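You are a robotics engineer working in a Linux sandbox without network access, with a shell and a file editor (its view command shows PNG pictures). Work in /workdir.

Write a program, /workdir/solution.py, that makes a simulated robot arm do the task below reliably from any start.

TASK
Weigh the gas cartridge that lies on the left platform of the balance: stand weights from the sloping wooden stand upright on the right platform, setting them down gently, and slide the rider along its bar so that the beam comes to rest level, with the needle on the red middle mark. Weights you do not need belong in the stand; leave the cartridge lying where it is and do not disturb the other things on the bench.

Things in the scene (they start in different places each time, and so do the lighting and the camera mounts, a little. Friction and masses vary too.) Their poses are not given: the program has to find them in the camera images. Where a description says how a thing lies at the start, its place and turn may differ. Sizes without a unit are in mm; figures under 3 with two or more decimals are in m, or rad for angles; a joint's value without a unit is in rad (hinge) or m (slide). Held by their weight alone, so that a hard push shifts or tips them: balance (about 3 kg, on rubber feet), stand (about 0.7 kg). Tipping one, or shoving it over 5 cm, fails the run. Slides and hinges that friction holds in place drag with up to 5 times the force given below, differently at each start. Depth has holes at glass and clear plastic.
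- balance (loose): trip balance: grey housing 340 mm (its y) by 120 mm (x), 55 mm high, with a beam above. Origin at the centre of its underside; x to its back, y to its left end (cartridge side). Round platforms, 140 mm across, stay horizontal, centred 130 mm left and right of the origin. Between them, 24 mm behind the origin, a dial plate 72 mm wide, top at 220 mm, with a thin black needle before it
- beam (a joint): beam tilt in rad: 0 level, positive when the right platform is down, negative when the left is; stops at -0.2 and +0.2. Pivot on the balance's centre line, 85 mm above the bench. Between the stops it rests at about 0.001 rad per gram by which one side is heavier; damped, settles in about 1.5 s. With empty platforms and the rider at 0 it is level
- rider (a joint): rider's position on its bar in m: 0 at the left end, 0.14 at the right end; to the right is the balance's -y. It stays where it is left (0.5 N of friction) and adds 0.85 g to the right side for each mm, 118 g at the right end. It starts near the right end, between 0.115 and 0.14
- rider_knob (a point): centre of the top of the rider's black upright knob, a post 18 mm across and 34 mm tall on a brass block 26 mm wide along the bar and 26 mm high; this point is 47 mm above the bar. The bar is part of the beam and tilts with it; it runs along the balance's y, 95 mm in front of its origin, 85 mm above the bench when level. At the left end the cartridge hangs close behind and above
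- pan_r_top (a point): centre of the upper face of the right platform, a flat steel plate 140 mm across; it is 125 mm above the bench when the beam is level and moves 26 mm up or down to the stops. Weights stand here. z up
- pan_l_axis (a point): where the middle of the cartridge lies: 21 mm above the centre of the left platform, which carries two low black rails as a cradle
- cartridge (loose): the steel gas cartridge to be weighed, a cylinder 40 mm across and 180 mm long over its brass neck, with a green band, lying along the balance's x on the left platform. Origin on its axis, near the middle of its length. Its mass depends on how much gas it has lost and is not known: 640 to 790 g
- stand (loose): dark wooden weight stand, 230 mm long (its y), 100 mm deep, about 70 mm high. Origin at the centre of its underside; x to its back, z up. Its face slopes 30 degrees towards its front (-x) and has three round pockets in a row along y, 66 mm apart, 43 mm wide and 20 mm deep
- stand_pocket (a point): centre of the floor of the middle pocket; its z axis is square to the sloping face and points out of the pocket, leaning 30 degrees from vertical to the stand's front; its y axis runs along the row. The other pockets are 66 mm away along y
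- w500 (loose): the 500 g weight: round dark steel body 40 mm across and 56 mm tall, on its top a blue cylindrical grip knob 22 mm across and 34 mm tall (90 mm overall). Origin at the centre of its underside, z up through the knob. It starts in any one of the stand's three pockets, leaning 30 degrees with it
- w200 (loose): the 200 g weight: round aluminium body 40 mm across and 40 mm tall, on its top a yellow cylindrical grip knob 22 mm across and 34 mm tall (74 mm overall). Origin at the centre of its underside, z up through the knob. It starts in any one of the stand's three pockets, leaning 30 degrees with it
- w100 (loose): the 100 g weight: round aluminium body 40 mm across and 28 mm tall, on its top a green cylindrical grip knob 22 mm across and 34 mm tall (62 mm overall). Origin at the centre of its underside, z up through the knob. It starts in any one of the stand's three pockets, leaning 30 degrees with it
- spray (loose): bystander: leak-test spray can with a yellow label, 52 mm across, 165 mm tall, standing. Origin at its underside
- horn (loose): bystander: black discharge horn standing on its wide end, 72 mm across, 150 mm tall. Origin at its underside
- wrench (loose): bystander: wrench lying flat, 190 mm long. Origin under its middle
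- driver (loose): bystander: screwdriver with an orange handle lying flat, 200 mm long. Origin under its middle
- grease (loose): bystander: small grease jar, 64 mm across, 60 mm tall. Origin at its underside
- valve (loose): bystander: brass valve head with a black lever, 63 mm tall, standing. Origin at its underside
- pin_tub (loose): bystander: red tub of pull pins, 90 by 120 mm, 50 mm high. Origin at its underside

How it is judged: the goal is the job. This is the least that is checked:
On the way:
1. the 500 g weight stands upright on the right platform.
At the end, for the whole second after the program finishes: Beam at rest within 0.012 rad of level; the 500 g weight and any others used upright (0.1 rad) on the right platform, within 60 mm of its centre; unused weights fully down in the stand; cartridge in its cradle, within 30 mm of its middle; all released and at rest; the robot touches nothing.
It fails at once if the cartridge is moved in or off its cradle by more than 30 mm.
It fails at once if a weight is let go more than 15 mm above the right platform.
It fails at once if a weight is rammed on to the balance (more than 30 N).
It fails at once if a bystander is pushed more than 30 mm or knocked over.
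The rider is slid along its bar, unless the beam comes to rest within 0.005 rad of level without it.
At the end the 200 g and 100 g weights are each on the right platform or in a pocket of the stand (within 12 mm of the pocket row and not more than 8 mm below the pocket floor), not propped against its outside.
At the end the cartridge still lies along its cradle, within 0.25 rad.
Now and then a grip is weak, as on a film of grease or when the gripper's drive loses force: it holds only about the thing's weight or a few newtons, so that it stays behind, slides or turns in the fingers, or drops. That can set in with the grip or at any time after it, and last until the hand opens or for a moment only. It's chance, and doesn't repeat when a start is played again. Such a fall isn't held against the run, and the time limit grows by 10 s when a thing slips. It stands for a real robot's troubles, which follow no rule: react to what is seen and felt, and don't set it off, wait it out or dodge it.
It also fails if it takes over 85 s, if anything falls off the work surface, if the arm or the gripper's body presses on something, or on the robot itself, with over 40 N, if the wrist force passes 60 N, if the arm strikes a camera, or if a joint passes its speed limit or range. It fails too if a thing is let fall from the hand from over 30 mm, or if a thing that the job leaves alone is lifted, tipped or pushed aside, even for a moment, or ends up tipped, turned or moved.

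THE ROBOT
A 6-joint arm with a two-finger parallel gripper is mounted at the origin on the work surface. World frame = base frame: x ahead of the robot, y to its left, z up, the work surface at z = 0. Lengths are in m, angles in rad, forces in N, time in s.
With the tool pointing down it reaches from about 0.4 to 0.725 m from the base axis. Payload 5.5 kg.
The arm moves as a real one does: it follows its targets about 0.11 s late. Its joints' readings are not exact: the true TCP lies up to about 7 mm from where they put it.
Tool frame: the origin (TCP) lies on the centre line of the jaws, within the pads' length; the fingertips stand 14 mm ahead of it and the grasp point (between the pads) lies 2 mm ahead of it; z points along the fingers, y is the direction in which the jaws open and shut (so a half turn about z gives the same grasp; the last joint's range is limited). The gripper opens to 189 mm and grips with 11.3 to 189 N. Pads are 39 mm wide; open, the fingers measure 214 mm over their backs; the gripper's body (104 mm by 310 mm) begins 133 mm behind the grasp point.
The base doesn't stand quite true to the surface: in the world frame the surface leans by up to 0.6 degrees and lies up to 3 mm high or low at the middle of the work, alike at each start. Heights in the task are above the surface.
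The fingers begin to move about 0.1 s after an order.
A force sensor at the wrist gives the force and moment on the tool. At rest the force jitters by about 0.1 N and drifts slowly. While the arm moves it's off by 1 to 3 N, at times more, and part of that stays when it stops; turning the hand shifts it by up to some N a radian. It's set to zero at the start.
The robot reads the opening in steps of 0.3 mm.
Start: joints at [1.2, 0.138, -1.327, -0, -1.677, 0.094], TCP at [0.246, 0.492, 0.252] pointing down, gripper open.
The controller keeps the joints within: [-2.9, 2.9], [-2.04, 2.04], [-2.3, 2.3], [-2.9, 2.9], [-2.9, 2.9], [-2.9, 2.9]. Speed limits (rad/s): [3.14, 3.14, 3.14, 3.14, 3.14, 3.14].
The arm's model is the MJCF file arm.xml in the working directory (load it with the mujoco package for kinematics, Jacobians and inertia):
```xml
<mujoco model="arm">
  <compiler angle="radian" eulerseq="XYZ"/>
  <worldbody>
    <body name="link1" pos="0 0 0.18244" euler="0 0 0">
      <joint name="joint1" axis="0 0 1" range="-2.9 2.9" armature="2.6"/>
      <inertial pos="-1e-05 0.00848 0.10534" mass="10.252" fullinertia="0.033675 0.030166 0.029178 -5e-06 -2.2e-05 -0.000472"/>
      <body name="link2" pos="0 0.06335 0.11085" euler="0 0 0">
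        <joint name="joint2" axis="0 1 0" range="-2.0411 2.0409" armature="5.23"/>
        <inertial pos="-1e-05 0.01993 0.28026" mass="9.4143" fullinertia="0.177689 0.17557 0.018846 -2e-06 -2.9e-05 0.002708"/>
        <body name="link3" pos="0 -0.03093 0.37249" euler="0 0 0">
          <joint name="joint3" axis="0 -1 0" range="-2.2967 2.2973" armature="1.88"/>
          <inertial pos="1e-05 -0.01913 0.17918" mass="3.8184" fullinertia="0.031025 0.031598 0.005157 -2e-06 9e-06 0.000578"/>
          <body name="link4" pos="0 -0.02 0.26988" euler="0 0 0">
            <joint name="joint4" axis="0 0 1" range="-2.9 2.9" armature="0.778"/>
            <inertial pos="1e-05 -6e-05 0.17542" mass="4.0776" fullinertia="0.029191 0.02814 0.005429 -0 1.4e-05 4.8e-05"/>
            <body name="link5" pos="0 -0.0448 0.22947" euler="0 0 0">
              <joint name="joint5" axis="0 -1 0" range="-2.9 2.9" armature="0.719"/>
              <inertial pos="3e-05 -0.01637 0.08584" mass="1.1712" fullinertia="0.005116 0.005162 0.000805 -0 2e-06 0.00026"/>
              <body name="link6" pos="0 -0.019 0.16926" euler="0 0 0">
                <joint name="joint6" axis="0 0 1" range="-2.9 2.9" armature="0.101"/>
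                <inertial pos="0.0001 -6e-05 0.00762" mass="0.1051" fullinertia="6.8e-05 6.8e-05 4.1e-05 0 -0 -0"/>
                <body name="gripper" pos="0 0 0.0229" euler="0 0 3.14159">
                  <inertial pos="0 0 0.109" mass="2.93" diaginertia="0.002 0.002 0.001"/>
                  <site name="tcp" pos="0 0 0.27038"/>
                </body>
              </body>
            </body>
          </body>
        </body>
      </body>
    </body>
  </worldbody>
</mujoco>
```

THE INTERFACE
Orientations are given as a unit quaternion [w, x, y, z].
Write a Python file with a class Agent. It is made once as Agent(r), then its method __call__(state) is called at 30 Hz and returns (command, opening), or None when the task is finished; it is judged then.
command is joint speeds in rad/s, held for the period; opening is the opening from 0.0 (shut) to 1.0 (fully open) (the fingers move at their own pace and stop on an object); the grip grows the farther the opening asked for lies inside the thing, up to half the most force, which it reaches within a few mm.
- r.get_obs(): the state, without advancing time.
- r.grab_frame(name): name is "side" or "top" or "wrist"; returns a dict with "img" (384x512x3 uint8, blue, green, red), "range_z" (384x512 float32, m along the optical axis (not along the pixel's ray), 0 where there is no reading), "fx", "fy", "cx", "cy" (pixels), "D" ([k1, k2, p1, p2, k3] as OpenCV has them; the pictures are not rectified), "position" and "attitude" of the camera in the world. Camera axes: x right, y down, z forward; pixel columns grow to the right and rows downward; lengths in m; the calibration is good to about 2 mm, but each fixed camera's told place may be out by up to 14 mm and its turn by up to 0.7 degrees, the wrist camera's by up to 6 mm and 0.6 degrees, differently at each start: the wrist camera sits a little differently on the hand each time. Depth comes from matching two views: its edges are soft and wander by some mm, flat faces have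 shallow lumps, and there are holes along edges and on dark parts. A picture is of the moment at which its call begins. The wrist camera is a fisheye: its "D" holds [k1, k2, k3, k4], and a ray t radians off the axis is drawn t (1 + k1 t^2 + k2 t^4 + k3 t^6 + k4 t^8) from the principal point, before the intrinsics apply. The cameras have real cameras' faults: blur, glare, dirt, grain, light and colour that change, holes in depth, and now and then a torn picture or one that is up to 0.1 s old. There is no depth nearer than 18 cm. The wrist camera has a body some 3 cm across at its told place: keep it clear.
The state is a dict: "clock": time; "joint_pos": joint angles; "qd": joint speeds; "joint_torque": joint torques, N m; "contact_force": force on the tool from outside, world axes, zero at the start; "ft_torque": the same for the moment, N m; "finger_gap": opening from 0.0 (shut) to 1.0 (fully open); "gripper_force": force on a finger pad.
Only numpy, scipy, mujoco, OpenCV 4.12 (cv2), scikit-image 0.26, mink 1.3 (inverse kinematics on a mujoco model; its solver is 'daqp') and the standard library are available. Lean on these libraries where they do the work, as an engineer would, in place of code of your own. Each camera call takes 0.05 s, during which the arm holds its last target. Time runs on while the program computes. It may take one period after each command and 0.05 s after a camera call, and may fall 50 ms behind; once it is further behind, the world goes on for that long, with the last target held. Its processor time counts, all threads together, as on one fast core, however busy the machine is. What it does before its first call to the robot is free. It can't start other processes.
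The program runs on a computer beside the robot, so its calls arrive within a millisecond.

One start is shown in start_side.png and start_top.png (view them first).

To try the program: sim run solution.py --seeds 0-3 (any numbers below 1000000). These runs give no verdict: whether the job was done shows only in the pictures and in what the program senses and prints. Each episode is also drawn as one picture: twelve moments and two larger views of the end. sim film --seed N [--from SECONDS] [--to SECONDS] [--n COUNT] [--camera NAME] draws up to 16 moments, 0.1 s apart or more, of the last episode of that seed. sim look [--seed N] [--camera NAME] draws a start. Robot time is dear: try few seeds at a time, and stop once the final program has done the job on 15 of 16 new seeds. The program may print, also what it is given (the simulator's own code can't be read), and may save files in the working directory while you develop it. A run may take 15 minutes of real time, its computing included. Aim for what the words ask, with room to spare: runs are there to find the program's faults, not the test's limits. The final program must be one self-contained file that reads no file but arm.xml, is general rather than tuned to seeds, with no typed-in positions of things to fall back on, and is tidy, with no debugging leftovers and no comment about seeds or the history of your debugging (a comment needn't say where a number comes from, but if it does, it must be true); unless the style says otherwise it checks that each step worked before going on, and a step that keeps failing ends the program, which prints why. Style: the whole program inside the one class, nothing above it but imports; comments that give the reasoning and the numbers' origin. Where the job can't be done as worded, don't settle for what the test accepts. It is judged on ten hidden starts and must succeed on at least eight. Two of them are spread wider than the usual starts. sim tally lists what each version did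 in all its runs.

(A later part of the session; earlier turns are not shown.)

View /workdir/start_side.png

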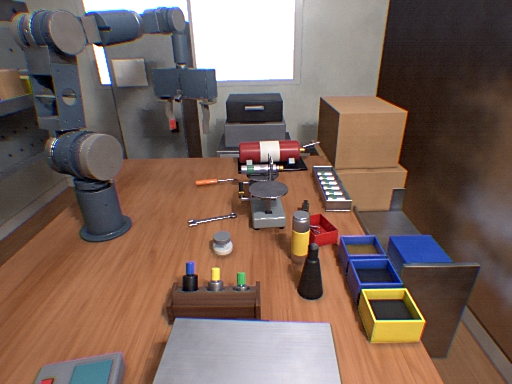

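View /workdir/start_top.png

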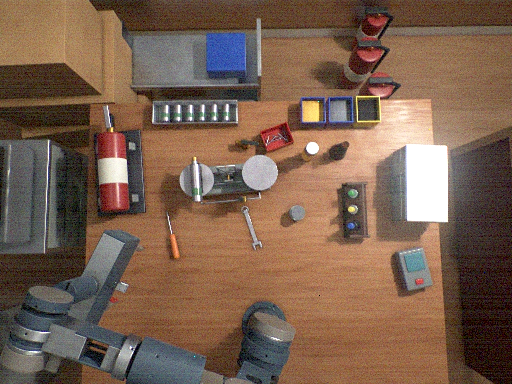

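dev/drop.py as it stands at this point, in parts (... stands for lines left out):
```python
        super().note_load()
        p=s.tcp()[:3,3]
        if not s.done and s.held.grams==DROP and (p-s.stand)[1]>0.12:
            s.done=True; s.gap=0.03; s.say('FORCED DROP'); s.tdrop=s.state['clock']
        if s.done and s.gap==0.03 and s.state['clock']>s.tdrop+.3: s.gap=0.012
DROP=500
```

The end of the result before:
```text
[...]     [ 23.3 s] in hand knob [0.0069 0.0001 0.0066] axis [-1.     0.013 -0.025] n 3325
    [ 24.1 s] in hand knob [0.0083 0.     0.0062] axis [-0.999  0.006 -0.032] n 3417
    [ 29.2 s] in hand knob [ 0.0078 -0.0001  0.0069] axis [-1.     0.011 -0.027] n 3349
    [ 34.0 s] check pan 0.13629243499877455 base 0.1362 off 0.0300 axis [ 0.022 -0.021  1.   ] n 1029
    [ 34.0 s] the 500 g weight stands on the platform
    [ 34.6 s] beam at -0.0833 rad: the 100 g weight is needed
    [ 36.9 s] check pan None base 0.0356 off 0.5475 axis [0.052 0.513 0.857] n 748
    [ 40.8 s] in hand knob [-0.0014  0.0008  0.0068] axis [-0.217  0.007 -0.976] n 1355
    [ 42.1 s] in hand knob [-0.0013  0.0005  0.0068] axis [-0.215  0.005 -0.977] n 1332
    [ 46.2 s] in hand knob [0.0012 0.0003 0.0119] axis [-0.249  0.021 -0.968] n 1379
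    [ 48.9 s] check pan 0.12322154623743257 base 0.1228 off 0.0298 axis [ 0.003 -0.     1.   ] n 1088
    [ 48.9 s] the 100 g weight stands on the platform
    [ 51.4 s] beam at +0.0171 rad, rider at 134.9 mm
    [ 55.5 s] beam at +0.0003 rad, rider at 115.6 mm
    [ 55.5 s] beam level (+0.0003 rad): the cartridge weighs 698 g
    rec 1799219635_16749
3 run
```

```bash
cd /workdir; cat > solution.py <<'E'
import itertools
from types import SimpleNamespace

import cv2
import mink
import mujoco
import numpy as np
from scipy.interpolate import CubicSpline
from scipy.optimize import least_squares
from scipy.spatial import KDTree
from scipy.spatial.transform import Rotation, Slerp


class Agent:
    """Weighs the gas cartridge on the trip balance.

    The cartridge has 640 to 790 g and the rider adds up to 118 g, so it takes the 500 g weight and one
    of the others. The 500 g weight alone brings the beam off its stop, and the tilt then tells which.
    The tilt is read from the platforms' heights in the wrist camera's depth (0.26 mm apart for each gram).

    The steps are generators that yield one command of joint speeds a period. Poses are 4x4 matrices, lengths
    are in m. A weight is a record of its grams, the centre of its underside (base) and its axis.
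    """

    DT = 1 / 30
    UP = np.array([0.0, 0.0, 1.0])

    # Gripper, from the task: stroke, fingertips ahead of the TCP, half a pad's width, (214 - 189) / 2 a finger.
    STROKE, TIP, PAD_HALF, FINGER = 0.189, 0.014, 0.0195, 0.0125
    TIP_SEEN = 0.010  # where the soft-edged depth shows the fingertip; measured by touching the bench
    GAP_FREE = 0.044  # 11 mm on each side of a knob, and as much from a finger's back to the next weight

    # Balance, from the task. The bar's travel is centred on the balance, the rider's zero at its left end.
    ARM, PAN_R, PAN_Z, PIVOT_Z, STOP = 0.130, 0.070, 0.125, 0.085, 0.2
    BAR_X, POST_R, POST_TOP, TRAVEL = -0.095, 0.009, 0.047, 0.14
    RAD_PER_G, G_PER_M = 0.001, 850.0
    LEVEL = 0.003  # a quarter of the 0.012 rad allowed

    # Weights and stand, from the task; the pocket floor's height was measured with the wrist camera.
    BODY_R, KNOB_R, KNOB_H = 0.020, 0.011, 0.034
    BODY_H = {500: 0.056, 200: 0.040, 100: 0.028}
    HUE = {500: (100, 130), 200: (21, 40), 100: (48, 88)}  # blue, yellow, green on OpenCV's scale
    LEAN, POCKET_Z = np.pi / 6, 0.0355

    SAFE_Z = 0.275  # fingertips 20 mm over the 500 g weight on the raised platform (151 + 90 mm)

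    class Abort(Exception):
        """A step that cannot be made to work."""

    def __init__(self, r):
        self.robot = r
        self.config = mink.Configuration(mujoco.MjModel.from_xml_path("arm.xml"))
        self.task = mink.FrameTask("tcp", "site", position_cost=1.0, orientation_cost=1.0)
        self.q_max = self.config.model.jnt_range[:, 1] - 0.06
        self.state = self.q = None  # the latest state, and the joint target that the commands add up to
        self.gap, self.width = self.STROKE, 2 * self.KNOB_R  # opening asked for, width of what is gripped
        self.held = self.last_held_at = None

        self.rays, self.camera_shift, self.bench = {}, np.zeros(3), np.zeros(3)
        self.scenery = np.zeros((0, 3))
        self.origin = self.yaw = self.stand = self.stand_yaw = self.rider = None
        self.tilt, self.pan_level = -self.STOP, self.PAN_Z  # the cartridge holds the beam at its left stop
        self.placed = {}
        self.steps = self.job()

    def __call__(self, state):
        self.state = state
        if self.q is None:
            self.q = np.array(state["joint_pos"])
        if self.holding():
            self.last_held_at = self.tcp(state["joint_pos"])[:3, 3]
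        try:
            speed = next(self.steps)
        except StopIteration:
            return None
        except self.Abort as why:
            self.say(f"giving up: {why}")
            return None
        self.q = self.q + speed * self.DT
        return speed, self.gap / self.STROKE

    def say(self, text):
        print(f"[{self.state['clock']:5.1f} s] {text}")

    # ------------------------------------------------------------------ the job

    def job(self):
        self.survey()
        self.calibrate_camera()
        self.gap = self.GAP_FREE
        yield from self.find_balance()

        yield from self.transfer(500)
        yield from self.read_beam()
        # If 100 g would need the rider between 118 and 140 mm, 200 g would do as well: split that overlap.
        needed = self.rider_for(self.tilt + 100 * self.RAD_PER_G)
        second = 100 if needed < (100 / self.G_PER_M + self.TRAVEL) / 2 else 200
        self.say(f"beam at {self.tilt:+.4f} rad: the {second} g weight is needed")
        yield from self.transfer(second)

        yield from self.level_beam()
        grams = sum(self.placed) + self.rider_for(self.tilt) * self.G_PER_M
        self.say(f"done: the beam is level and the cartridge weighs {grams:.0f} g")

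    def rider_for(self, tilt):
        """The rider's position that cancels a tilt."""
        return self.rider - tilt / (self.RAD_PER_G * self.G_PER_M)

    def transfer(self, grams):
        """Get one weight, from wherever it is, to stand on the right platform."""
        hint = self.stand
        for attempt in range(6):
            weight, view = yield from self.search(grams, hint, attempt)
            if self.on_platform(weight, view):
                break
            self.remember(view)
            self.scenery = self.scenery[self.surface_distance(weight, self.scenery) > 0.009]
            hint = weight.base
            plan = self.plan_transfer(weight, view)
            if plan is None:
                self.say(f"no free way to take the {grams} g weight by its knob")
                if plan := self.plan_rescue(weight, view):
                    yield from self.rescue(plan)
                    hint = self.last_held_at
                continue
            if not (yield from self.pick(weight, plan)):
                self.say(f"the grip on the {grams} g weight failed")
                continue
            if not (yield from self.place(plan)):
                self.say(f"the {grams} g weight has slipped out")
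                hint, self.gap = self.last_held_at, self.GAP_FREE
                continue
            if self.tcp()[2, 2] > -np.cos(0.5):  # a hand that leans far cannot see the platform
                yield from self.fly(self.lookout(plan.spot, self.stand_yaw))
            view = yield from self.look()
            hint = self.on_pan(plan.spot, view)
            weight = self.fit_weight(self.weight(grams, hint, self.UP), view.points)
            if self.convincing(weight, view) and self.on_platform(weight, view):
                break
        else:
            raise self.Abort(f"the {grams} g weight could not be stood on the platform")
        self.placed[grams] = weight
        self.remember(view)
        self.say(f"the {grams} g weight stands on the platform")

    def search(self, grams, hint, attempt):
        """Look for a weight at the hint, then around it, until it is seen from above, lying still."""
        offsets = ((0, 0), (0, 0.15), (0, 0), (0, -0.2), (-0.18, 0), (0.18, 0), (0, 0.35))
        spots = [hint + (x, y, 0) for x, y in offsets]
        for count in range(8):
            spot = spots.pop(0) if spots else hint
            # Turning the hand between looks moves the glare and what the fingers hide.
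            yield from self.fly(self.lookout(spot, self.stand_yaw + (0, 0.5, -0.5)[(attempt + count) % 3]))
            view = yield from self.look()
            if weight := self.weight_in_pocket(grams, view):
                return weight, view
            if first := self.weight_by_colour(grams, view):
                if np.linalg.norm((first.base - spot)[:2]) < 0.07:
                    yield from self.wait(0.2)
                    view = yield from self.look()
                    weight = self.fit_weight(first, view.points)
                    if self.convincing(weight, view) and self.apart(first, weight) < 0.002:
                        return weight, view
                spots.insert(0, first.base)
        raise self.Abort(f"the {grams} g weight is nowhere to be seen at rest")

    def pick(self, weight, plan):
        """Grip the knob and draw the weight out; False, with the hand open, if it did not come along."""
        self.gap = plan.gap
        for pose in plan.approach:
            yield from self.move(pose)
        # A second look from close by takes out the arm's own errors, which change little over 60 mm.
        view = yield from self.look()
        closer = self.fit_weight(weight, view.points)
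        if not self.convincing(closer, view) or self.apart(closer, weight) > 0.012:
            return False
        grasp = self.shifted(plan.grasp, self.knob(closer) - self.knob(weight))
        yield from self.move(self.shifted(grasp, -0.035 * grasp[:3, 2]), 0.12)
        if (yield from self.move(grasp, 0.045, self.touch(6.0))):
            yield from self.settle()
            yield from self.grip(2 * self.KNOB_R)
            if self.holding():
                # Check after 12 mm, while the 20 mm pocket still guides a weight that stays behind.
                before = self.in_hand(self.carried(closer, np.linalg.inv(grasp)), (yield from self.look()))
                yield from self.move(self.shifted(grasp, 0.012 * plan.way_out), 0.06)
                self.held = self.in_hand(before, (yield from self.look()))
                slid = self.apart(self.held, before)
                if self.holding() and slid < 0.004:
                    yield from self.move(self.shifted(grasp, 0.04 * plan.way_out), 0.12)
                    return True
                if self.holding() and slid < 0.009:  # put it back down before letting go
                    yield from self.move(self.shifted(grasp, (slid + 0.002) * plan.way_out), 0.02, self.touch(6.0))
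        yield from self.jaws(plan.gap)
        yield from self.move(plan.approach[-1], 0.15)
        return False

    def place(self, plan):
        """Carry the held weight to its spot and set it down; False if it fell on the way."""
        for pose in plan.carry:
            if self.holding():
                yield from self.move(pose, 0.3)

        # It may have slid or turned in the fingers, so measure it and the platform in one picture.
        for _ in range(3):
            view = yield from self.look()
            if not self.holding():
                return False
            self.held = self.in_hand(self.held, view)
            spot = self.on_pan(plan.spot, view)
            pose = self.upright(self.held, self.tcp()[:3, :3], spot)
            if self.turn(pose, self.tcp()) < 0.1:
                break
            self.say("the weight has turned in the fingers")
            yield from self.move(self.shifted(pose, 0.035 * self.UP), 0.15)

        yield from self.move(self.shifted(pose, 0.005 * self.UP), 0.1, self.touch(8.0))
        yield from self.wait(0.25)
        # The platform yields 0.13 mm a gram: follow it until it bears most of the load. Only the 500 g weight
        # can be felt through the force sensor's noise, so for the others the platform's sinking is the proof.
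        grams = self.held.grams
        sink = min(0.8 * grams * self.RAD_PER_G * self.ARM, 0.02)
        borne = self.touch(max(0.9 * 0.00981 * grams, 2.5))
        for extra in (0, 0.01, 0.02):
            if not (yield from self.move(self.shifted(pose, -(sink + extra) * self.UP), 0.03, borne)):
                break
            view = yield from self.look()
            height = self.pan_height(view, -1)
            if height is None or height < view.height(spot) - 0.004 or not self.holding():
                break
        else:
            raise self.Abort("the platform does not take the weight")
        yield from self.settle()
        yield from self.jaws(self.GAP_FREE)
        yield from self.move(self.shifted(pose, 0.08 * self.UP), 0.2)
        return True

    def rescue(self, plan):
        """Move a fallen weight, lying as it is, to open bench, where the hand has room to stand it up."""
        self.gap = plan.gap
        for pose in plan.approach:
            yield from self.move(pose)
        self.last_held_at = plan.grasp[:3, 3]
        if (yield from self.move(plan.grasp, 0.045, self.touch(6.0))):
            yield from self.settle()
            yield from self.grip(plan.width)
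            for pose in plan.carry:
                if self.holding():
                    yield from self.move(pose, 0.3)
            if self.holding():
                yield from self.settle()
                yield from self.move(plan.down, 0.025, self.touch(8.0))
                yield from self.settle()
            yield from self.jaws(plan.gap)
        yield from self.move(self.shifted(self.tcp(), -0.05 * self.tcp()[:3, 2]), 0.15)
        self.gap = self.GAP_FREE

    def level_beam(self):
        """Push the rider until the beam rests level.

        The back of the shut fingers pushes it: that leaves the beam free to swing, which a grip would not,
        and keeps the fingers on the side away from the cartridge.
        """
        self.gap = 0.002
        # From 28 mm in front of the bar the camera sees the rider past the fingertips, and both platforms.
        lookout = self.downward(self.on_balance(self.BAR_X - 0.028, 0, 0.21), self.yaw)
        yield from self.fly(lookout)
        for pushes in itertools.count():
            self.find_rider((yield from self.read_beam()))
            self.say(f"beam at {self.tilt:+.4f} rad, rider at {1000 * self.rider:.0f} mm")
            if abs(self.tilt) < self.LEVEL:
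                return
            if pushes == 5:
                raise self.Abort("the beam could not be levelled")
            goal = np.clip(self.rider_for(self.tilt), 0, self.TRAVEL)
            way = np.sign(self.tilt)  # right side heavy: push to the left, the balance's +y
            start = self.beside_rider(self.rider + 0.012 * way, way)
            yield from self.move(self.shifted(start, 0.04 * self.UP), 0.25)
            if (yield from self.move(start, 0.06, self.touch(6.0))):
                yield from self.move(self.beside_rider(goal, way), 0.08, self.touch(10.0))
                yield from self.settle()
            yield from self.move(self.shifted(self.tcp(), -0.008 * way * self.balance_axes[:, 1]), 0.1)
            yield from self.move(self.shifted(self.tcp(), 0.04 * self.UP), 0.2)
            yield from self.move(lookout)

    def beside_rider(self, rider, way):
        """The pose in which the fingers touch the upper 21 mm of the rider's post, 13 mm above its block.

        They stand 10 mm in front of the bar, which keeps them off the platforms and the cartridge's end.
        """
        y = self.TRAVEL / 2 - rider - way * (self.POST_R + self.FINGER + self.gap)
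        z = self.PIVOT_Z + self.POST_TOP - 0.021 + self.TIP
        return self.downward(self.on_balance(self.BAR_X - 0.010, y, z), self.yaw)

    # ------------------------------------------------------------------ planning

    def plan_transfer(self, weight, view):
        """A grasp and a way to the platform that the arm reaches and that hit nothing; or None."""
        leaning = weight.axis[2] > 0.7
        way_out = weight.axis if leaning else self.UP
        gap = self.GAP_FREE if leaning else 0.034  # a fallen weight may lie close to something
        for grasp in self.grasps(weight, gap, view):
            out = self.shifted(grasp, 0.04 * way_out)
            approach = self.approach(grasp, gap)
            if approach is None or not self.clear([grasp, out], gap):
                continue
            reach = self.trace(self.q, approach + [grasp, out])
            if reach is None:
                continue
            held = self.carried(weight, np.linalg.inv(grasp))
            for yaw, spot in itertools.product((0, 0.5, -0.5, 1.0, -1.0, 1.6, -1.6, 2.3, -2.3, 3.1), self.spots()):
                turn = Rotation.from_rotvec(yaw * self.UP).as_matrix()
                down = self.upright(held, turn @ self.upright(held, grasp[:3, :3], spot)[:3, :3], spot)
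                sunk = self.shifted(down, -0.02 * self.UP)
                if not (self.clear([down], self.GAP_FREE) and self.clear([sunk], self.GAP_FREE, fingers=False)):
                    continue
                for lift in (0.035, 0.07, 0.125):  # the last passes over the 90 mm weight
                    top = self.upright(held, down[:3, :3], np.append(out[:2, 3], spot[2] + lift))
                    carry = [top, self.shifted(down, lift * self.UP)]
                    if lift > 0.035:
                        carry.append(self.shifted(down, 0.035 * self.UP))
                    if self.clear([out] + carry, 2 * self.KNOB_R, held=held):
                        if self.trace(reach[-1], carry + [sunk]) is None:
                            break
                        return SimpleNamespace(approach=approach, grasp=grasp, gap=gap, way_out=way_out,
                                               carry=carry, spot=spot)
        return None

    def grasps(self, weight, gap, view):
        """Tool poses that grip the knob, best first.

        The hand may pitch about the line of its jaws. The best grasp shares the weight's lean between taking
        and setting down, and has the jaws level, which keeps the wide gripper body high.
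        """
        axis, here = weight.axis, self.tcp()
        if axis[2] > np.cos(0.25):
            level, rolls = np.cross(axis, [1, 0, 0]), np.arange(0, 360, 30)
        else:
            level, rolls = np.cross(axis, self.UP), (0, 10, -10, 20, -20, 180, 190, 170, 200, 160)
        shoulder = np.sqrt(self.BODY_R ** 2 - self.KNOB_R ** 2)  # half the body's width under a pad
        options = []
        for roll, pitch in itertools.product(np.radians(rolls), np.radians(np.arange(-90, 91, 15))):
            jaw = Rotation.from_rotvec(roll * axis).apply(level / np.linalg.norm(level))
            z = Rotation.from_rotvec(pitch * jaw).apply(-axis)
            x = np.cross(jaw, z)
            slant = np.arccos(np.clip(-z[2], -1, 1))
            if slant > 0.9:
                continue
            # The pads stay 5 mm off the body and 3 mm off the bench; from the side they reach past the axis.
            corner = min(self.PAD_HALF * abs(np.sin(pitch)), shoulder * abs(np.tan(pitch)))
            tip = weight.base + (self.BODY_H[weight.grams] + 0.005 + corner) * axis
            room = view.height(tip) - self.PAD_HALF * abs(x[2]) - (gap / 2 + self.FINGER) * abs(jaw[2]) - 0.003
            if room < 0.003 * np.sin(pitch) ** 2:
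                continue
            tip = tip + min(room, 0.008 * np.sin(pitch) ** 2) * (z - (z @ axis) * axis)
            pose = self.frame(np.column_stack([x, jaw, z]), tip - self.TIP * z)
            options.append((slant ** 2 + pitch ** 2 + 3 * jaw[2] ** 2 + 0.1 * self.turn(here, pose), pose))
        return [pose for _, pose in sorted(options, key=lambda option: option[0])]

    def approach(self, grasp, gap):
        """Poses that lead freely to 60 mm before the grasp, directly or from straight above; or None."""
        hover = self.shifted(grasp, -0.06 * grasp[:3, 2])
        above = self.shifted(hover, (self.SAFE_Z - hover[2, 3]) * self.UP)
        if self.clear([grasp, hover], gap):
            for poses in ([hover], [above, hover]):
                if self.clear([self.tcp()] + poses, gap):
                    return poses
        return None

    def spots(self):
        """Places on the right platform, best first: 30 mm from its centre, so that two weights are 20 mm apart.

        The first weight goes next to the dial, where the second need not pass over it.
        """
        z = self.PAN_Z - self.ARM * np.sin(self.tilt)
        ring = [self.on_balance(0.03 * np.sin(a), 0.03 * np.cos(a) - self.ARM, z) for a in np.arange(8) * np.pi / 4]
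        if not self.placed:
            return [ring[0], ring[4]]
        return sorted(ring, key=lambda spot: -np.linalg.norm(spot - self.placed[500].base))[:2]

    def upright(self, held, rotation, spot):
        """The tool pose nearest to `rotation` that stands the held weight on `spot`."""
        rotation = Rotation.align_vectors(self.UP, rotation @ held.axis)[0].as_matrix() @ rotation
        return self.frame(rotation, spot - rotation @ held.base)

    def plan_rescue(self, weight, view):
        """A grasp of a lying weight across its body or end to end, and a way to open bench; or None."""
        height, radius = view.height(view.points), np.linalg.norm(view.points[:, :2], axis=1)
        bare = view.points[(abs(height) < 0.002) & (abs(radius - 0.45) < 0.06)][::40]
        if abs(weight.axis[2]) > 0.7 or len(bare) == 0:
            return None
        # The fingers want 80 mm of room from anything, the gripper's body 240 mm from tall things.
        low = KDTree(np.vstack([view.points[height > 0.004][::5], self.scenery])[:, :2]).query(bare[:, :2])[0]
        tall = KDTree(self.scenery[self.scenery[:, 2] > 0.13, :2]).query(bare[:, :2])[0]
        way = np.linalg.norm(bare - weight.base, axis=1)
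        target = bare[np.argmax(3 * np.minimum(low, 0.08) + np.minimum(tall, 0.24) - 0.2 * way)]

        body, flat = self.BODY_H[weight.grams], np.hypot(*weight.axis[:2])
        lowest = view.height(weight.base) + min(body * weight.axis[2], 0) - self.BODY_R * flat
        holds = ((np.cross(weight.axis, self.UP) / flat, 2 * self.BODY_R, body / 2),
                 (weight.axis, body + self.KNOB_H, (body + self.KNOB_H) / 2))
        for slant, (jaw, width, along), sign in itertools.product((0, 0.25, -0.25, 0.5, -0.5), holds, (1, -1)):
            z = Rotation.from_rotvec(slant * jaw).apply(jaw * jaw[2] - self.UP)
            z /= np.linalg.norm(z)
            tip = weight.base + along * weight.axis + 0.005 * z
            grasp = self.frame(np.column_stack([np.cross(sign * jaw, z), sign * jaw, z]), tip - self.TIP * z)
            down = self.shifted(grasp, np.append((target - tip)[:2], 0.002 - lowest))
            gap = width + 0.012
            approach = self.approach(grasp, gap)
            if approach is None:
                continue
            held = self.carried(weight, np.linalg.inv(grasp))
            for lift in (0.04, 0.09, 0.14, 0.19):
                up = self.shifted(grasp, lift * self.UP)
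                over = self.shifted(down, (up[2, 3] - down[2, 3]) * self.UP)
                carry = [up, over, self.shifted(down, 0.015 * self.UP)]
                if self.clear([grasp] + carry + [down], width, held=held) and \
                        self.trace(self.q, approach + [grasp] + carry + [down]) is not None:
                    return SimpleNamespace(approach=approach, grasp=grasp, gap=gap, width=width,
                                           carry=carry, down=down)
        return None

    def clear(self, poses, gap, held=None, fingers=True):
        """Whether the hand, and the weight in it, pass through the poses without meeting the scenery."""
        back = gap / 2 + self.FINGER
        # Boxes in the tool frame, with margins: half sizes in x and y, range in z. The body's size is the
        # task's; the camera's place is as told; the fingers' shape is judged from the pictures.
        boxes = [(0.052 + 0.008, 0.155 + 0.01, -0.55, -0.131 + 0.007),  # body and wrist
                 (0.125, 0.055, -0.27, -0.195),  # camera
                 (0.045, back + 0.06, -0.131, -0.105)]  # the fingers' slides
        if fingers:
            boxes += [(self.PAD_HALF + 0.006, back + 0.015, -0.105, -0.035),  # shanks, cranked outwards
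                      (self.PAD_HALF + 0.003, back + 0.003, -0.035, self.TIP + 0.002)]  # pads
        for count, pose in enumerate([poses[0]] + self.between(poses, 0.03, 0.2)):
            local = (self.scenery - pose[:3, 3]) @ pose[:3, :3]
            local = local[(abs(local[:, 0]) < 0.125) & (local[:, 2] < 0.12)]
            x, y, z = abs(local[:, 0]), abs(local[:, 1]), local[:, 2]
            hits = sum(np.count_nonzero((x < hx) & (y < hy) & (z > z0) & (z < z1)) for hx, hy, z0, z1 in boxes)
            if held and count:
                hits += np.count_nonzero(self.surface_distance(held, local[y < 0.06]) < 0.008)
            if hits > 3:  # depth leaves stray points along edges
                return False
        return True

    def lookout(self, spot, yaw):
        """A pose within reach from which the wrist camera sees the spot past the fingertips."""
        position = spot[:2] - 0.05 * np.array([np.cos(yaw), np.sin(yaw)])
        position *= np.clip(np.linalg.norm(position), 0.36, 0.68) / np.linalg.norm(position)
        return self.downward(np.append(position, self.SAFE_Z), yaw)

    # ------------------------------------------------------------------ cameras

    def capture(self, name):
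        """World points of a still scene, their colours, and a function for heights over the bench."""
        frames = [self.robot.grab_frame(name) for _ in range(3)]
        shot = frames[-1]

        def median(key):  # of three pictures, against a torn or old one and the grain
            a, b, c = (frame[key] for frame in frames)
            return np.maximum(np.minimum(a, b), np.minimum(np.maximum(a, b), c))

        depth, image = median("range_z"), median("img")
        if name not in self.rays:
            matrix = np.array([[shot["fx"], 0, shot["cx"]], [0, shot["fy"], shot["cy"]], [0, 0, 1]])
            pixels = np.indices(depth.shape, dtype=float)[::-1].reshape(2, -1).T[:, None].copy()
            undistort = cv2.fisheye.undistortPoints if name == "wrist" else cv2.undistortPoints
            rays = undistort(pixels, matrix, np.asarray(shot["D"], float))[:, 0]
            self.rays[name] = np.column_stack([rays, np.ones(len(rays))])
        hand = self.tcp(self.state["joint_pos"])
        eye = shot["position"] + (hand[:3, :3] @ self.camera_shift if name == "wrist" else 0)
        turn = Rotation.from_quat(shot["attitude"], scalar_first=True).as_matrix()
        # Where the depth jumps, its soft edge hangs in the air between two things: leave that out.
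        spread = cv2.dilate(depth, None) - cv2.erode(np.where(depth > 0, depth, np.float32(9)), None)
        valid = (depth > 0) & (spread < 0.05 * depth)
        points = (self.rays[name][valid.ravel()] * depth[valid][:, None]) @ turn.T + eye
        hsv = cv2.cvtColor(cv2.blur(image, (3, 3)), cv2.COLOR_BGR2HSV)

        # The bench is fitted afresh in each picture that shows it, which cancels its lean and the camera's.
        ground = points[::23]
        ground = ground[abs(ground[:, 2]) < 0.035]
        if len(ground) > 300:
            design = np.column_stack([ground[:, :2], np.ones(len(ground))])
            self.bench = np.array([0, 0, np.median(ground[:, 2])])
            for band in (0.015, 0.008, 0.004, 0.003):
                flat = abs(ground[:, 2] - design @ self.bench) < band
                self.bench = np.linalg.lstsq(design[flat], ground[flat, 2], rcond=None)[0]
        bench = self.bench
        return SimpleNamespace(points=points, hsv=hsv[valid], valid=valid, eye=eye, hand=hand, focal=shot["fx"],
                               height=lambda p: p[..., 2] - p[..., :2] @ bench[:2] - bench[2])

    def look(self):
        yield from self.settle()
        return self.capture("wrist")

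    def calibrate_camera(self):
        """Correct the wrist camera's told place by where it sees the open fingers."""
        view = self.capture("wrist")
        local = (view.points - view.hand[:3, 3]) @ view.hand[:3, :3]
        half = self.state["finger_gap"] * self.STROKE / 2
        errors = []
        for side in (-1, 1):
            x, y, z = local[(abs(local[:, 2]) < 0.03) & (abs(side * local[:, 1] - half) < 0.03)].T
            pad = abs(z + 0.012) < 0.012
            if pad.sum() < 200:
                raise self.Abort("the wrist camera does not see the fingers")
            flank = np.percentile(x[pad], 85)  # the edge of the finger that faces the camera
            inner = abs(x - flank + self.PAD_HALF) < 0.012
            face = np.median(y[pad & inner])
            errors.append([flank - self.PAD_HALF, face - side * half])
        # The +y pad, the last above, is seen less aslant, and its tip shows crisply.
        tip = np.percentile(z[inner & (abs(y - face) < 0.003)], 97)
        self.camera_shift = -np.append(np.mean(errors, axis=0), tip - self.TIP_SEEN)
        if abs(self.camera_shift).max() > 0.012:  # 6 mm and 0.6 degrees at 250 mm come to 9 mm
            raise self.Abort("the wrist camera is too far from its told place")

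    def remember(self, view):
        """Add what stands on the bench to the scenery, one point to a 5 mm cube."""
        points = view.points[::3]
        local = (points - view.hand[:3, 3]) @ view.hand[:3, :3]
        fingers = (abs(local[:, 0]) < 0.04) & (abs(local[:, 1]) < 0.06) & (local[:, 2] < self.TIP + 0.012)
        old = self.scenery
        if self.pan_height(view, -1) is not None:  # the platform moves, so forget where it was
            old = old[np.linalg.norm((old - self.on_balance(0, -self.ARM, 0))[:, :2], axis=1) > self.PAN_R + 0.015]
        points = np.vstack([points[(view.height(points) > 0.008) & ~fingers], old])
        cubes = np.int64(np.round(points / 0.005)) @ [1, 1 << 16, 1 << 32]
        self.scenery = points[np.unique(cubes, return_index=True)[1]]

    def survey(self):
        """Find balance and stand to within some cm, by matching their outlines to the top camera's heights."""
        view = self.capture("top")
        cell, corner, shape = 0.006, np.array([0.1, -0.75]), (145, 250)  # a map of all the arm reaches ahead
        index = np.floor((view.points[:, :2] - corner) / cell).astype(int)
        inside = ((index >= 0) & (index < shape)).all(axis=1)
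        index = tuple(index[inside].T)
        z, value = np.full(shape, np.nan), np.full(shape, np.nan)
        np.fmax.at(z, index, view.height(view.points[inside]))
        value[index] = view.hsv[inside, 2]
        dark = value < 0.7 * np.median(value[abs(z) < 0.01])
        centres = corner + cell * (np.moveaxis(np.indices(shape), 0, -1) + 0.5)
        reachable = abs(np.linalg.norm(centres, axis=-1) - 0.58) < 0.24
        u, v = (np.indices((71, 71)) - 35) * cell

        def match(name, parts, degrees):
            """The place and yaw at which each part's area is best filled by its layer of the map."""
            best = (0, None, None)
            for yaw in np.radians(degrees):
                x, y = u * np.cos(yaw) + v * np.sin(yaw), v * np.cos(yaw) - u * np.sin(yaw)
                score = reachable * np.mean([
                    cv2.filter2D(np.float32(layer), -1, np.float32(area(x, y) / area(x, y).sum()),
                                 borderType=cv2.BORDER_CONSTANT) for layer, area in parts], axis=0)
                at = np.unravel_index(score.argmax(), shape)
                if score[at] > best[0]:
                    best = (score[at], np.append(centres[at], 0.0), yaw)
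            if best[0] < 0.5:
                raise self.Abort(f"the {name} is not to be seen")
            return best[1:]

        # The right platform up, the left one down beside the cartridge, bare bench before and behind.
        drop = self.ARM * np.sin(self.STOP)
        self.origin, self.yaw = match("balance", (
            (abs(z - self.PAN_Z - drop) < 0.015, lambda x, y: np.hypot(x, y + self.ARM) < self.PAN_R),
            (abs(z - self.PAN_Z + drop) < 0.015,
             lambda x, y: (np.hypot(x, y - self.ARM) < self.PAN_R) & (abs(y - self.ARM) > 0.025)),
            (z < 0.02, lambda x, y: (abs(abs(x) - 0.1) < 0.02) & (abs(y) < 0.08))), np.arange(-90, 91, 6))
        # A dark block of 100 by 230 mm with bare bench around it.
        self.stand, yaw = match("stand", (
            (abs(z - 0.065) < 0.04, lambda x, y: (abs(x) < 0.05) & (abs(y) < 0.115)),
            (dark, lambda x, y: (abs(x) < 0.05) & (abs(y) < 0.115)),
            (z < 0.02, lambda x, y: abs(np.maximum(abs(x) - 0.05, abs(y) - 0.115) - 0.02) < 0.012)),
            np.arange(0, 180, 7.5))
        # Of its two headings take the one away from the balance: the camera then trails when carrying.
        away = (self.stand - self.origin)[:2] @ [np.cos(yaw), np.sin(yaw)] > 0
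        self.stand_yaw = yaw if away else yaw - np.pi

    # ------------------------------------------------------------------ the balance

    def find_balance(self):
        """Fix the balance's pose from the rims of its platforms, and read beam and rider."""
        yield from self.move(self.downward(self.on_balance(-0.11, 0, self.SAFE_Z + 0.005), self.yaw))
        view = yield from self.look()
        left, right = self.pan_centre(view, 1), self.pan_centre(view, -1)
        if abs(np.linalg.norm(left - right) - 2 * self.ARM * np.cos(self.tilt)) > 0.012:
            raise self.Abort("the platforms seen do not fit the balance")
        self.yaw = np.arctan2(right[0] - left[0], left[1] - right[1])
        self.origin = np.append((left + right) / 2, 0.0)
        self.origin[2] = -view.height(self.origin)
        heights = self.pan_height(view, 1), self.pan_height(view, -1)
        if None not in heights:
            self.pan_level = np.mean(heights)
        self.find_rider(view)
        self.remember(view)

    def pan_centre(self, view, side):
        """Centre of the left (1) or right (-1) platform: a circle fitted to its outermost points."""
        z = self.PAN_Z + side * self.ARM * np.sin(self.tilt)
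        centre = self.on_balance(0, side * self.ARM, z)[:2]
        level = view.points[abs(view.height(view.points) - z) < 0.004, :2]
        for doubt in (0.04, 0.015, 0.006):  # the top camera's 14 mm and 0.7 degrees can come to 32 mm
            face = level[np.linalg.norm(level - centre, axis=1) < self.PAN_R + doubt]
            if len(face) < 500:
                raise self.Abort("a platform of the balance is not to be seen")
            sector = np.floor(np.arctan2(*(face - centre).T) * 12)
            distance = np.linalg.norm(face - centre, axis=1)
            rim = np.array([face[sector == s][distance[sector == s].argmax()] for s in np.unique(sector)])
            centre = least_squares(lambda c: np.linalg.norm(rim - c, axis=1) - self.PAN_R,
                                   centre, loss="cauchy", f_scale=0.002).x
        return centre

    @property
    def balance_axes(self):
        return Rotation.from_rotvec(self.yaw * self.UP).as_matrix()

    def on_balance(self, x, y, z):
        return self.origin + self.balance_axes @ [x, y, z]

    def pan_height(self, view, side):
        """Height over the bench of the left (1) or right (-1) platform; None if it is hidden."""
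        x, y, _ = ((view.points - self.on_balance(0, side * self.ARM, 0)) @ self.balance_axes).T
        z = view.height(view.points)
        beside_cradle = (side < 0) | (abs(y) > 0.03)
        z = z[(np.hypot(x, y) < self.PAN_R - 0.01) & (abs(z - self.PAN_Z) < 0.032) & beside_cradle]
        if len(z) < 300:
            return None
        # The plate is the commonest height there; the weights' sides are spread over all heights.
        counts, edges = np.histogram(z, 32)
        level = edges[counts.argmax()]
        for _ in range(3):
            plate = z[abs(z - level) < 0.003]
            level = plate.mean()
        return level if len(plate) > max(300, 0.4 * len(z)) else None

    def on_pan(self, spot, view):
        """The spot, brought to the right platform's present height if that can be seen."""
        height = self.pan_height(view, -1)
        return spot if height is None else spot + (height - view.height(spot)) * self.UP

    def read_beam(self):
        """Measure the tilt until two readings agree, so that the beam is at rest; returns the last view."""
        last = np.inf
        for _ in range(12):
            view = yield from self.look()
            left, right = self.pan_height(view, 1), self.pan_height(view, -1)
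            if right is not None:
                self.tilt = np.arcsin((self.pan_level - right if left is None else (left - right) / 2) / self.ARM)
                if abs(self.tilt - last) < 0.001:
                    return view
                last = self.tilt
            yield from self.wait(0.2)
        raise self.Abort("the beam is not seen to come to rest")

    def find_rider(self, view):
        """Find the rider by the top of its post or, if the black gives no depth, by its block."""
        x, y, _ = ((view.points - self.origin) @ self.balance_axes).T
        z = view.height(view.points) - self.PIVOT_Z
        rider = self.TRAVEL / 2 - y * np.cos(self.tilt) - z * np.sin(self.tilt)
        above = z * np.cos(self.tilt) - y * np.sin(self.tilt)
        over_bar = (abs(x - self.BAR_X) < 0.016) & (abs(rider - self.TRAVEL / 2) < self.TRAVEL / 2 + 0.015)
        for lowest in (self.POST_TOP - 0.005, 0.009):
            seen = rider[over_bar & (above > lowest) & (above < self.POST_TOP + 0.005)]
            if len(seen) > 60:
                self.rider = np.percentile(seen[abs(seen - np.median(seen)) < 0.022], [5, 95]).mean()
                return
        raise self.Abort("the rider is not to be seen")

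    def on_platform(self, weight, view):
        """Whether the weight stands upright on the right platform, 8 mm inside the 60 mm allowed."""
        height = self.pan_height(view, -1)
        return height is not None and abs(view.height(weight.base) - height) < 0.006 and \
            np.linalg.norm((weight.base - self.on_balance(0, -self.ARM, 0))[:2]) < 0.052 and \
            weight.axis[2] > np.cos(0.1)

    # ------------------------------------------------------------------ the weights

    @staticmethod
    def weight(grams, base, axis):
        return SimpleNamespace(grams=grams, base=base, axis=axis / np.linalg.norm(axis), support=0)

    def carried(self, weight, pose):
        return self.weight(weight.grams, pose[:3, :3] @ weight.base + pose[:3, 3], pose[:3, :3] @ weight.axis)

    def knob(self, weight):
        return weight.base + (self.BODY_H[weight.grams] + self.KNOB_H / 2) * weight.axis

    def apart(self, one, other):
        return np.linalg.norm(self.knob(one) - self.knob(other))

    def surface_distance(self, weight, points):
        """Signed distance of points from the weight: a body and a knob, both cylinders."""
        offset = points - weight.base
        along = offset @ weight.axis
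        radial = np.sqrt(np.maximum(np.einsum("ij,ij->i", offset, offset) - along ** 2, 0))
        body = self.BODY_H[weight.grams]
        distances = []
        for radius, length in ((self.BODY_R, body), (self.KNOB_R, body + self.KNOB_H)):
            a, b = radial - radius, abs(along - length / 2) - length / 2
            distances.append(np.minimum(np.maximum(a, b), 0) + np.hypot(np.maximum(a, 0), np.maximum(b, 0)))
        return np.minimum(*distances)

    def on_surface(self, weight, points, band):
        """Which points lie on the weight, leaving out the lowest 22 mm, which a pocket may hug."""
        return (abs(self.surface_distance(weight, points)) < band) & ((points - weight.base) @ weight.axis > 0.022)

    def support(self, weight, points, band):
        """How many points lie on the weight, less those that lie inside it."""
        return self.on_surface(weight, points, band).sum() - (self.surface_distance(weight, points) < -2 * band).sum()

    def fit_weight(self, guess, points):
        """Refine a weight's pose against the points near it."""
        points = points[np.linalg.norm(points - self.knob(guess), axis=1) < 0.09]
        grams, reach, fit = guess.grams, self.BODY_H[guess.grams] + self.KNOB_H / 2, guess
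        for band in (0.009, 0.004):
            near = points[self.on_surface(fit, points, band)]
            if len(near) < 30:
                return self.weight(grams, guess.base, guess.axis)
            near = near[::len(near) // 400 + 1]
            knob, axis, sideways = self.knob(fit), fit.axis, np.linalg.svd(fit.axis[None])[2][1:]

            def moved(p):  # the knob's shift, and the axis's turn as a shift 30 mm along it
                turned = axis + p[3:] @ sideways / 0.03
                turned /= np.linalg.norm(turned)
                return self.weight(grams, knob + p[:3] - reach * turned, turned)

            fit = moved(least_squares(lambda p: self.surface_distance(moved(p), near), np.zeros(5),
                                      loss="soft_l1", f_scale=0.001, x_scale=0.003, max_nfev=12, ftol=1e-3).x)
        fit.support = self.support(fit, points, 0.002)
        return fit

    def convincing(self, weight, view):
        """Whether a fit explains half as much as the body's end face (12.6 square cm), and is not seen through."""
        middle = weight.base + (self.BODY_H[weight.grams] + self.KNOB_H) / 2 * weight.axis - view.eye
        distance = np.linalg.norm(middle)
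        if weight.support * (distance / view.focal) ** 2 < 6e-4:
            return False
        rays = view.points - view.eye
        ranges = np.linalg.norm(rays, axis=1)
        near = rays @ middle > ranges * distance * np.cos(0.055 / distance)
        rays, ranges = rays[near] / ranges[near, None], ranges[near]
        through = np.zeros(len(rays), bool)
        for step in distance + np.arange(-0.048, 0.049, 0.004):
            through |= (step < ranges - 0.004) & (self.surface_distance(weight, view.eye + step * rays) < -0.002)
        return through.sum() < 0.15 * weight.support

    @staticmethod
    def blobs(view, chosen):
        """The chosen points, in groups that hang together in the picture."""
        mask = np.zeros(view.valid.shape, np.uint8)
        mask[view.valid] = chosen
        labels = cv2.connectedComponents(cv2.morphologyEx(mask, cv2.MORPH_CLOSE, None))[1][view.valid]
        return [view.points[labels == label] for label in np.flatnonzero(np.bincount(labels)[1:] > 40) + 1]

    def weight_in_pocket(self, grams, view):
        """The weight in the stand, told by the height of its top, as glare can bleach the colours; or None."""
        length = self.BODY_H[grams] + self.KNOB_H
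        tops = (abs(view.height(view.points) - self.POCKET_Z - length * np.cos(self.LEAN)) < 0.007) & \
               (np.linalg.norm((view.points - self.stand)[:, :2], axis=1) < 0.15)
        found = []
        for blob, lean in itertools.product(self.blobs(view, tops), (self.LEAN, -self.LEAN)):
            axis = Rotation.from_euler("yz", [lean, self.stand_yaw]).apply(self.UP)
            fit = self.fit_weight(self.weight(grams, np.median(blob, axis=0) - length * axis, axis), view.points)
            # Taking one weight for another would misplace the base by 10 mm or more.
            if abs(view.height(fit.base) - self.POCKET_Z) < 0.004 and fit.axis @ axis > np.cos(0.25) and \
                    self.convincing(fit, view):
                found.append(fit)
        return max(found, key=lambda w: w.support, default=None)

    def weight_by_colour(self, grams, view):
        """The weight in any attitude, found by its knob's colour and checked by its shape; or None."""
        low, high = self.HUE[grams]
        hue, saturation, value = view.hsv.T
        # The cartridge, 40 mm across with a brass neck, would pass for a weight: leave it out.
        raised = (view.height(view.points) > 0.006) & (np.linalg.norm(view.points[:, :2], axis=1) < 0.82) & \
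                 (np.linalg.norm(view.points - self.on_balance(0, self.ARM, self.PAN_Z + 0.021), axis=1) > 0.105)
        axes = [Rotation.from_euler("yz", [lean, turn], degrees=True).apply(self.UP)
                for lean, step in ((0, 360), (30, 45), (60, 30), (90, 20)) for turn in range(0, 360, step)]
        for vivid in (80, 50, 28):  # ever paler, for glare
            found = []
            for blob in self.blobs(view, raised & (hue >= low) & (hue <= high) & (saturation > vivid) & (value > 25)):
                centre = np.median(blob, axis=0)
                if not 0.007 < np.percentile(np.linalg.norm(blob - centre, axis=1), 90) < 0.026:
                    continue
                near = view.points[raised & (np.linalg.norm(view.points - centre, axis=1) < 0.085)]
                # The knob's middle lies 9 mm behind the surface seen from the side, 17 mm seen from the end.
                ray = (centre - view.eye) / np.linalg.norm(centre - view.eye)
                guesses = [self.weight(grams, centre + (0.009 + 0.008 * (a @ ray) ** 2) * ray
                                       - (self.BODY_H[grams] + self.KNOB_H / 2) * a, a) for a in axes]
                guesses.sort(key=lambda w: -self.support(w, near[::3], 0.004))
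                for guess in guesses[:3]:
                    fit = self.fit_weight(guess, near)
                    on_knob = self.on_surface(fit, blob, 0.003) & \
                        ((blob - fit.base) @ fit.axis > self.BODY_H[grams] - 0.002)
                    if on_knob.mean() > 0.7 and self.convincing(fit, view):
                        found.append(fit)
            if found:
                return max(found, key=lambda w: w.support)
        return None

    def in_hand(self, expected, view):
        """The held weight's pose in the tool frame; it may have slid or swung between the pads."""
        local = (view.points - view.hand[:3, 3]) @ view.hand[:3, :3]
        fingers = (abs(local[:, 0]) < self.PAD_HALF + 0.003) & (abs(local[:, 1]) > self.KNOB_R - 0.002) & \
                  (local[:, 2] < self.TIP + 0.002)
        local = local[~fingers & (abs(local[:, 1]) < 0.024) & (np.linalg.norm(local, axis=1) < 0.11)]
        pivot, guesses = self.knob(expected), []
        for swing, slide in itertools.product(np.radians(np.arange(-90, 91, 10)), np.arange(0, 0.026, 0.005)):
            turn = Rotation.from_rotvec([0, swing, 0]).as_matrix()
            axis = turn @ expected.axis
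            guesses.append(self.weight(expected.grams, pivot + turn @ (expected.base - pivot) - slide * axis, axis))
        guesses.sort(key=lambda w: -self.support(w, local[::4], 0.003))
        return max((self.fit_weight(guess, local) for guess in (expected, *guesses[:2])), key=lambda w: w.support)

    # ------------------------------------------------------------------ moving

    @staticmethod
    def frame(rotation, position):
        pose = np.eye(4)
        pose[:3, :3], pose[:3, 3] = rotation, position
        return pose

    @staticmethod
    def turn(one, other):
        return Rotation.from_matrix(one[:3, :3].T @ other[:3, :3]).magnitude()

    def shifted(self, pose, offset):
        return self.frame(pose[:3, :3], pose[:3, 3] + offset)

    def downward(self, position, yaw):
        """Tool pointing down, with its x axis, the camera's side, heading along yaw."""
        return self.frame(Rotation.from_euler("xz", [np.pi, yaw]).as_matrix(), position)

    def tcp(self, q=None):
        """The tool's pose at the joint angles given, or at the present target."""
        self.config.update(self.q if q is None else np.asarray(q))
        return self.config.get_transform_frame_to_world("tcp", "site").as_matrix()

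    def between(self, poses, step, turn_step):
        """Closely spaced poses on the straight lines that join the poses, without the first."""
        path = []
        for a, b in itertools.pairwise(poses):
            shift = b[:3, 3] - a[:3, 3]
            count = int(max(np.linalg.norm(shift) / step, self.turn(a, b) / turn_step)) + 1
            shares = np.arange(1, count + 1) / count
            turns = Slerp([0, 1], Rotation.from_matrix([a[:3, :3], b[:3, :3]]))(shares).as_matrix()
            path += [self.frame(turn, a[:3, 3] + share * shift) for share, turn in zip(shares, turns)]
        return path

    def trace(self, q, poses):
        """Joint angles along straight lines from q through the poses; None if the arm cannot follow."""
        path = [q]
        for pose in self.between([self.tcp(q)] + poses, 0.04, 0.2):
            self.task.set_target(mink.SE3.from_matrix(pose))
            for _ in range(8):
                step = mink.solve_ik(self.config, [self.task], 1.0, "daqp", damping=1e-6)
                self.config.integrate_inplace(step, 1.0)
                if abs(step).max() < 2e-3:
                    break
            q = self.config.q
            if np.linalg.norm(self.task.compute_error(self.config)) > 5e-4 or \
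                    (abs(q) > self.q_max).any() or abs(q - path[-1]).max() > 0.6:  # a leap means a singularity
                return None
            path.append(q)
        return np.array(path)

    def move(self, pose, speed=0.5, stop=None):
        """Move the tool in a straight line at a peak speed; False if `stop` ended the move early."""
        path = self.trace(self.q, [pose])
        if path is None:
            raise self.Abort(f"the arm cannot reach {np.round(pose[:3, 3], 3)}")
        # A half cosine peaks at pi / 2 of its mean speed. Joints keep to half their limit and about 4 rad/s^2.
        length = np.linalg.norm(pose[:3, 3] - self.tcp()[:3, 3])
        sweep = abs(np.diff(path, axis=0)).max() * (len(path) - 1)
        time = max(np.pi / 2 * max(length / speed, sweep / 1.6), np.sqrt(1.2 * sweep), 0.2)
        count = int(time / self.DT) + 1
        shares = (1 - np.cos(np.pi * np.arange(1, count + 1) / count)) / 2
        crash = self.touch(30.0)  # half the wrist's limit
        for q in CubicSpline(np.linspace(0, 1, len(path)), path)(shares):
            if crash():
                raise self.Abort("the hand ran into something")
            if stop and stop():
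                yield (self.state["joint_pos"] - self.q) / self.DT  # the target runs ahead: take it back
                return False
            yield (q - self.q) / self.DT
        return True

    def fly(self, pose):
        """Go to a pose by way of a height above everything on the bench."""
        here = self.tcp()
        if here[2, 3] < self.SAFE_Z - 0.01:
            yield from self.move(self.shifted(here, (self.SAFE_Z - here[2, 3]) * self.UP))
        if pose[2, 3] < self.SAFE_Z:
            yield from self.move(self.shifted(pose, (self.SAFE_Z - pose[2, 3]) * self.UP))
        yield from self.move(pose)

    def wait(self, time):
        for _ in range(round(time / self.DT)):
            yield np.zeros(6)

    def settle(self):
        """Wait for the lagging arm to come within 1.5 mrad, about 1 mm, of its target."""
        for _ in range(25):
            yield np.zeros(6)
            if abs(self.state["joint_pos"] - self.q).max() < 0.0015:
                return

    def jaws(self, gap):
        self.gap = gap
        yield from self.wait(0.45)

    def grip(self, width):
        """Ask for 10 mm less than the width: that gives the full grip, and the gap shows if the thing is lost."""
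        self.width = width
        yield from self.jaws(width - 0.01)

    def holding(self):
        return self.gap < self.width and abs(self.state["finger_gap"] * self.STROKE - self.width) < 0.004

    def touch(self, limit):
        """A test for the wrist force having changed by `limit` from what it is now; its zero wanders."""
        zero = np.array(self.state["contact_force"])
        return lambda: np.linalg.norm(self.state["contact_force"] - zero) > limit
E
awk 'length>120' solution.py
cat > dev/resc.py <<'E'

_B2=Agent
class Agent(_B2):
    done=False; blocked=False
    def __call__(s,st):
        if s.held is not None and s.state is not None:
            if not s.done and s.holding() and (s.tcp()[:3,3]-s.stand)[1]>0.12:
                s.done=True; s.gap=0.03; s.say('FORCED DROP'); s.tdrop=st['clock']
            if s.done and s.gap==0.03 and st['clock']>s.tdrop+.3: s.gap=.012
        return super().__call__(st)
    def plan_transfer(s,w,v):
        if s.done and not s.blocked: s.blocked=True; return None
        return super().plan_transfer(w,v)
    def job(s):
        yield from super().job()
        s.gap=.12
        yield from s.fly(s.downward(s.on_balance(-.13,.05,.2),s.yaw-np.pi/2))
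        yield from s.look()
E
bash dev/go.sh 4,7,12 dev/resc.py
```

```text
seed 4: ran (27.34 s, 0.21 s of it while the program computed)
  peaks (forces smoothed over 0.04 s; joint_speed as a share of its limit): {'wrist_N': 11.44, 'joint_speed': 0.51}
  printed:
    [ 11.4 s] FORCED DROP
    [ 13.3 s] the 500 g weight has slipped out
    [ 15.3 s] no free way to take the 500 g weight by its knob
    [ 26.0 s] giving up: the arm cannot reach [ 0.347 -0.245  0.275]
    rec 1799219873_29479
seed 7: ran (78.65 s, 1.35 s of it while the program computed)
  peaks (forces smoothed over 0.04 s; joint_speed as a share of its limit): {'wrist_N': 10.28, 'joint_speed': 0.5}
  printed:
    [ 11.8 s] FORCED DROP
    [ 14.1 s] the 500 g weight has slipped out
    [ 21.6 s] no free way to take the 500 g weight by its knob
    [ 52.0 s] the 500 g weight stands on the platform
    [ 52.6 s] beam at -0.0831 rad: the 100 g weight is needed
    [ 67.0 s] the 100 g weight stands on the platform
    [ 69.6 s] beam at +0.0172 rad, rider at 135 mm
    [ 74.0 s] beam at +0.0001 rad, rider at 116 mm
    [ 74.0 s] done: the beam is level and the cartridge weighs 698 g
    rec 1799219975_29481
seed 12: ran (73.39 s, 0.44 s of it while the program computed)
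  peaks (forces smoothed over 0.04 s; joint_speed as a share of its limit): {'wrist_N': 10.68, 'joint_speed': 0.5}
  printed:
    [ 11.3 s] FORCED DROP
    [ 13.4 s] the 500 g weight has slipped out
    [ 18.7 s] no free way to take the 500 g weight by its knob
    [ 45.8 s] the 500 g weight stands on the platform
    [ 46.4 s] beam at -0.1487 rad: the 200 g weight is needed
    [ 61.5 s] the 200 g weight stands on the platform
    [ 63.9 s] beam at +0.0501 rad, rider at 119 mm
    [ 68.8 s] beam at +0.0001 rad, rider at 60 mm
    [ 68.8 s] done: the beam is level and the cartridge weighs 751 g
    rec 1799219960_29482
seed 4 drawn, picture: /workdir/pics/film_31_4.png
seed 7 drawn, picture: /workdir/pics/film_31_7.png
seed 12 drawn, picture: /workdir/pics/film_31_12.png
3 run
```

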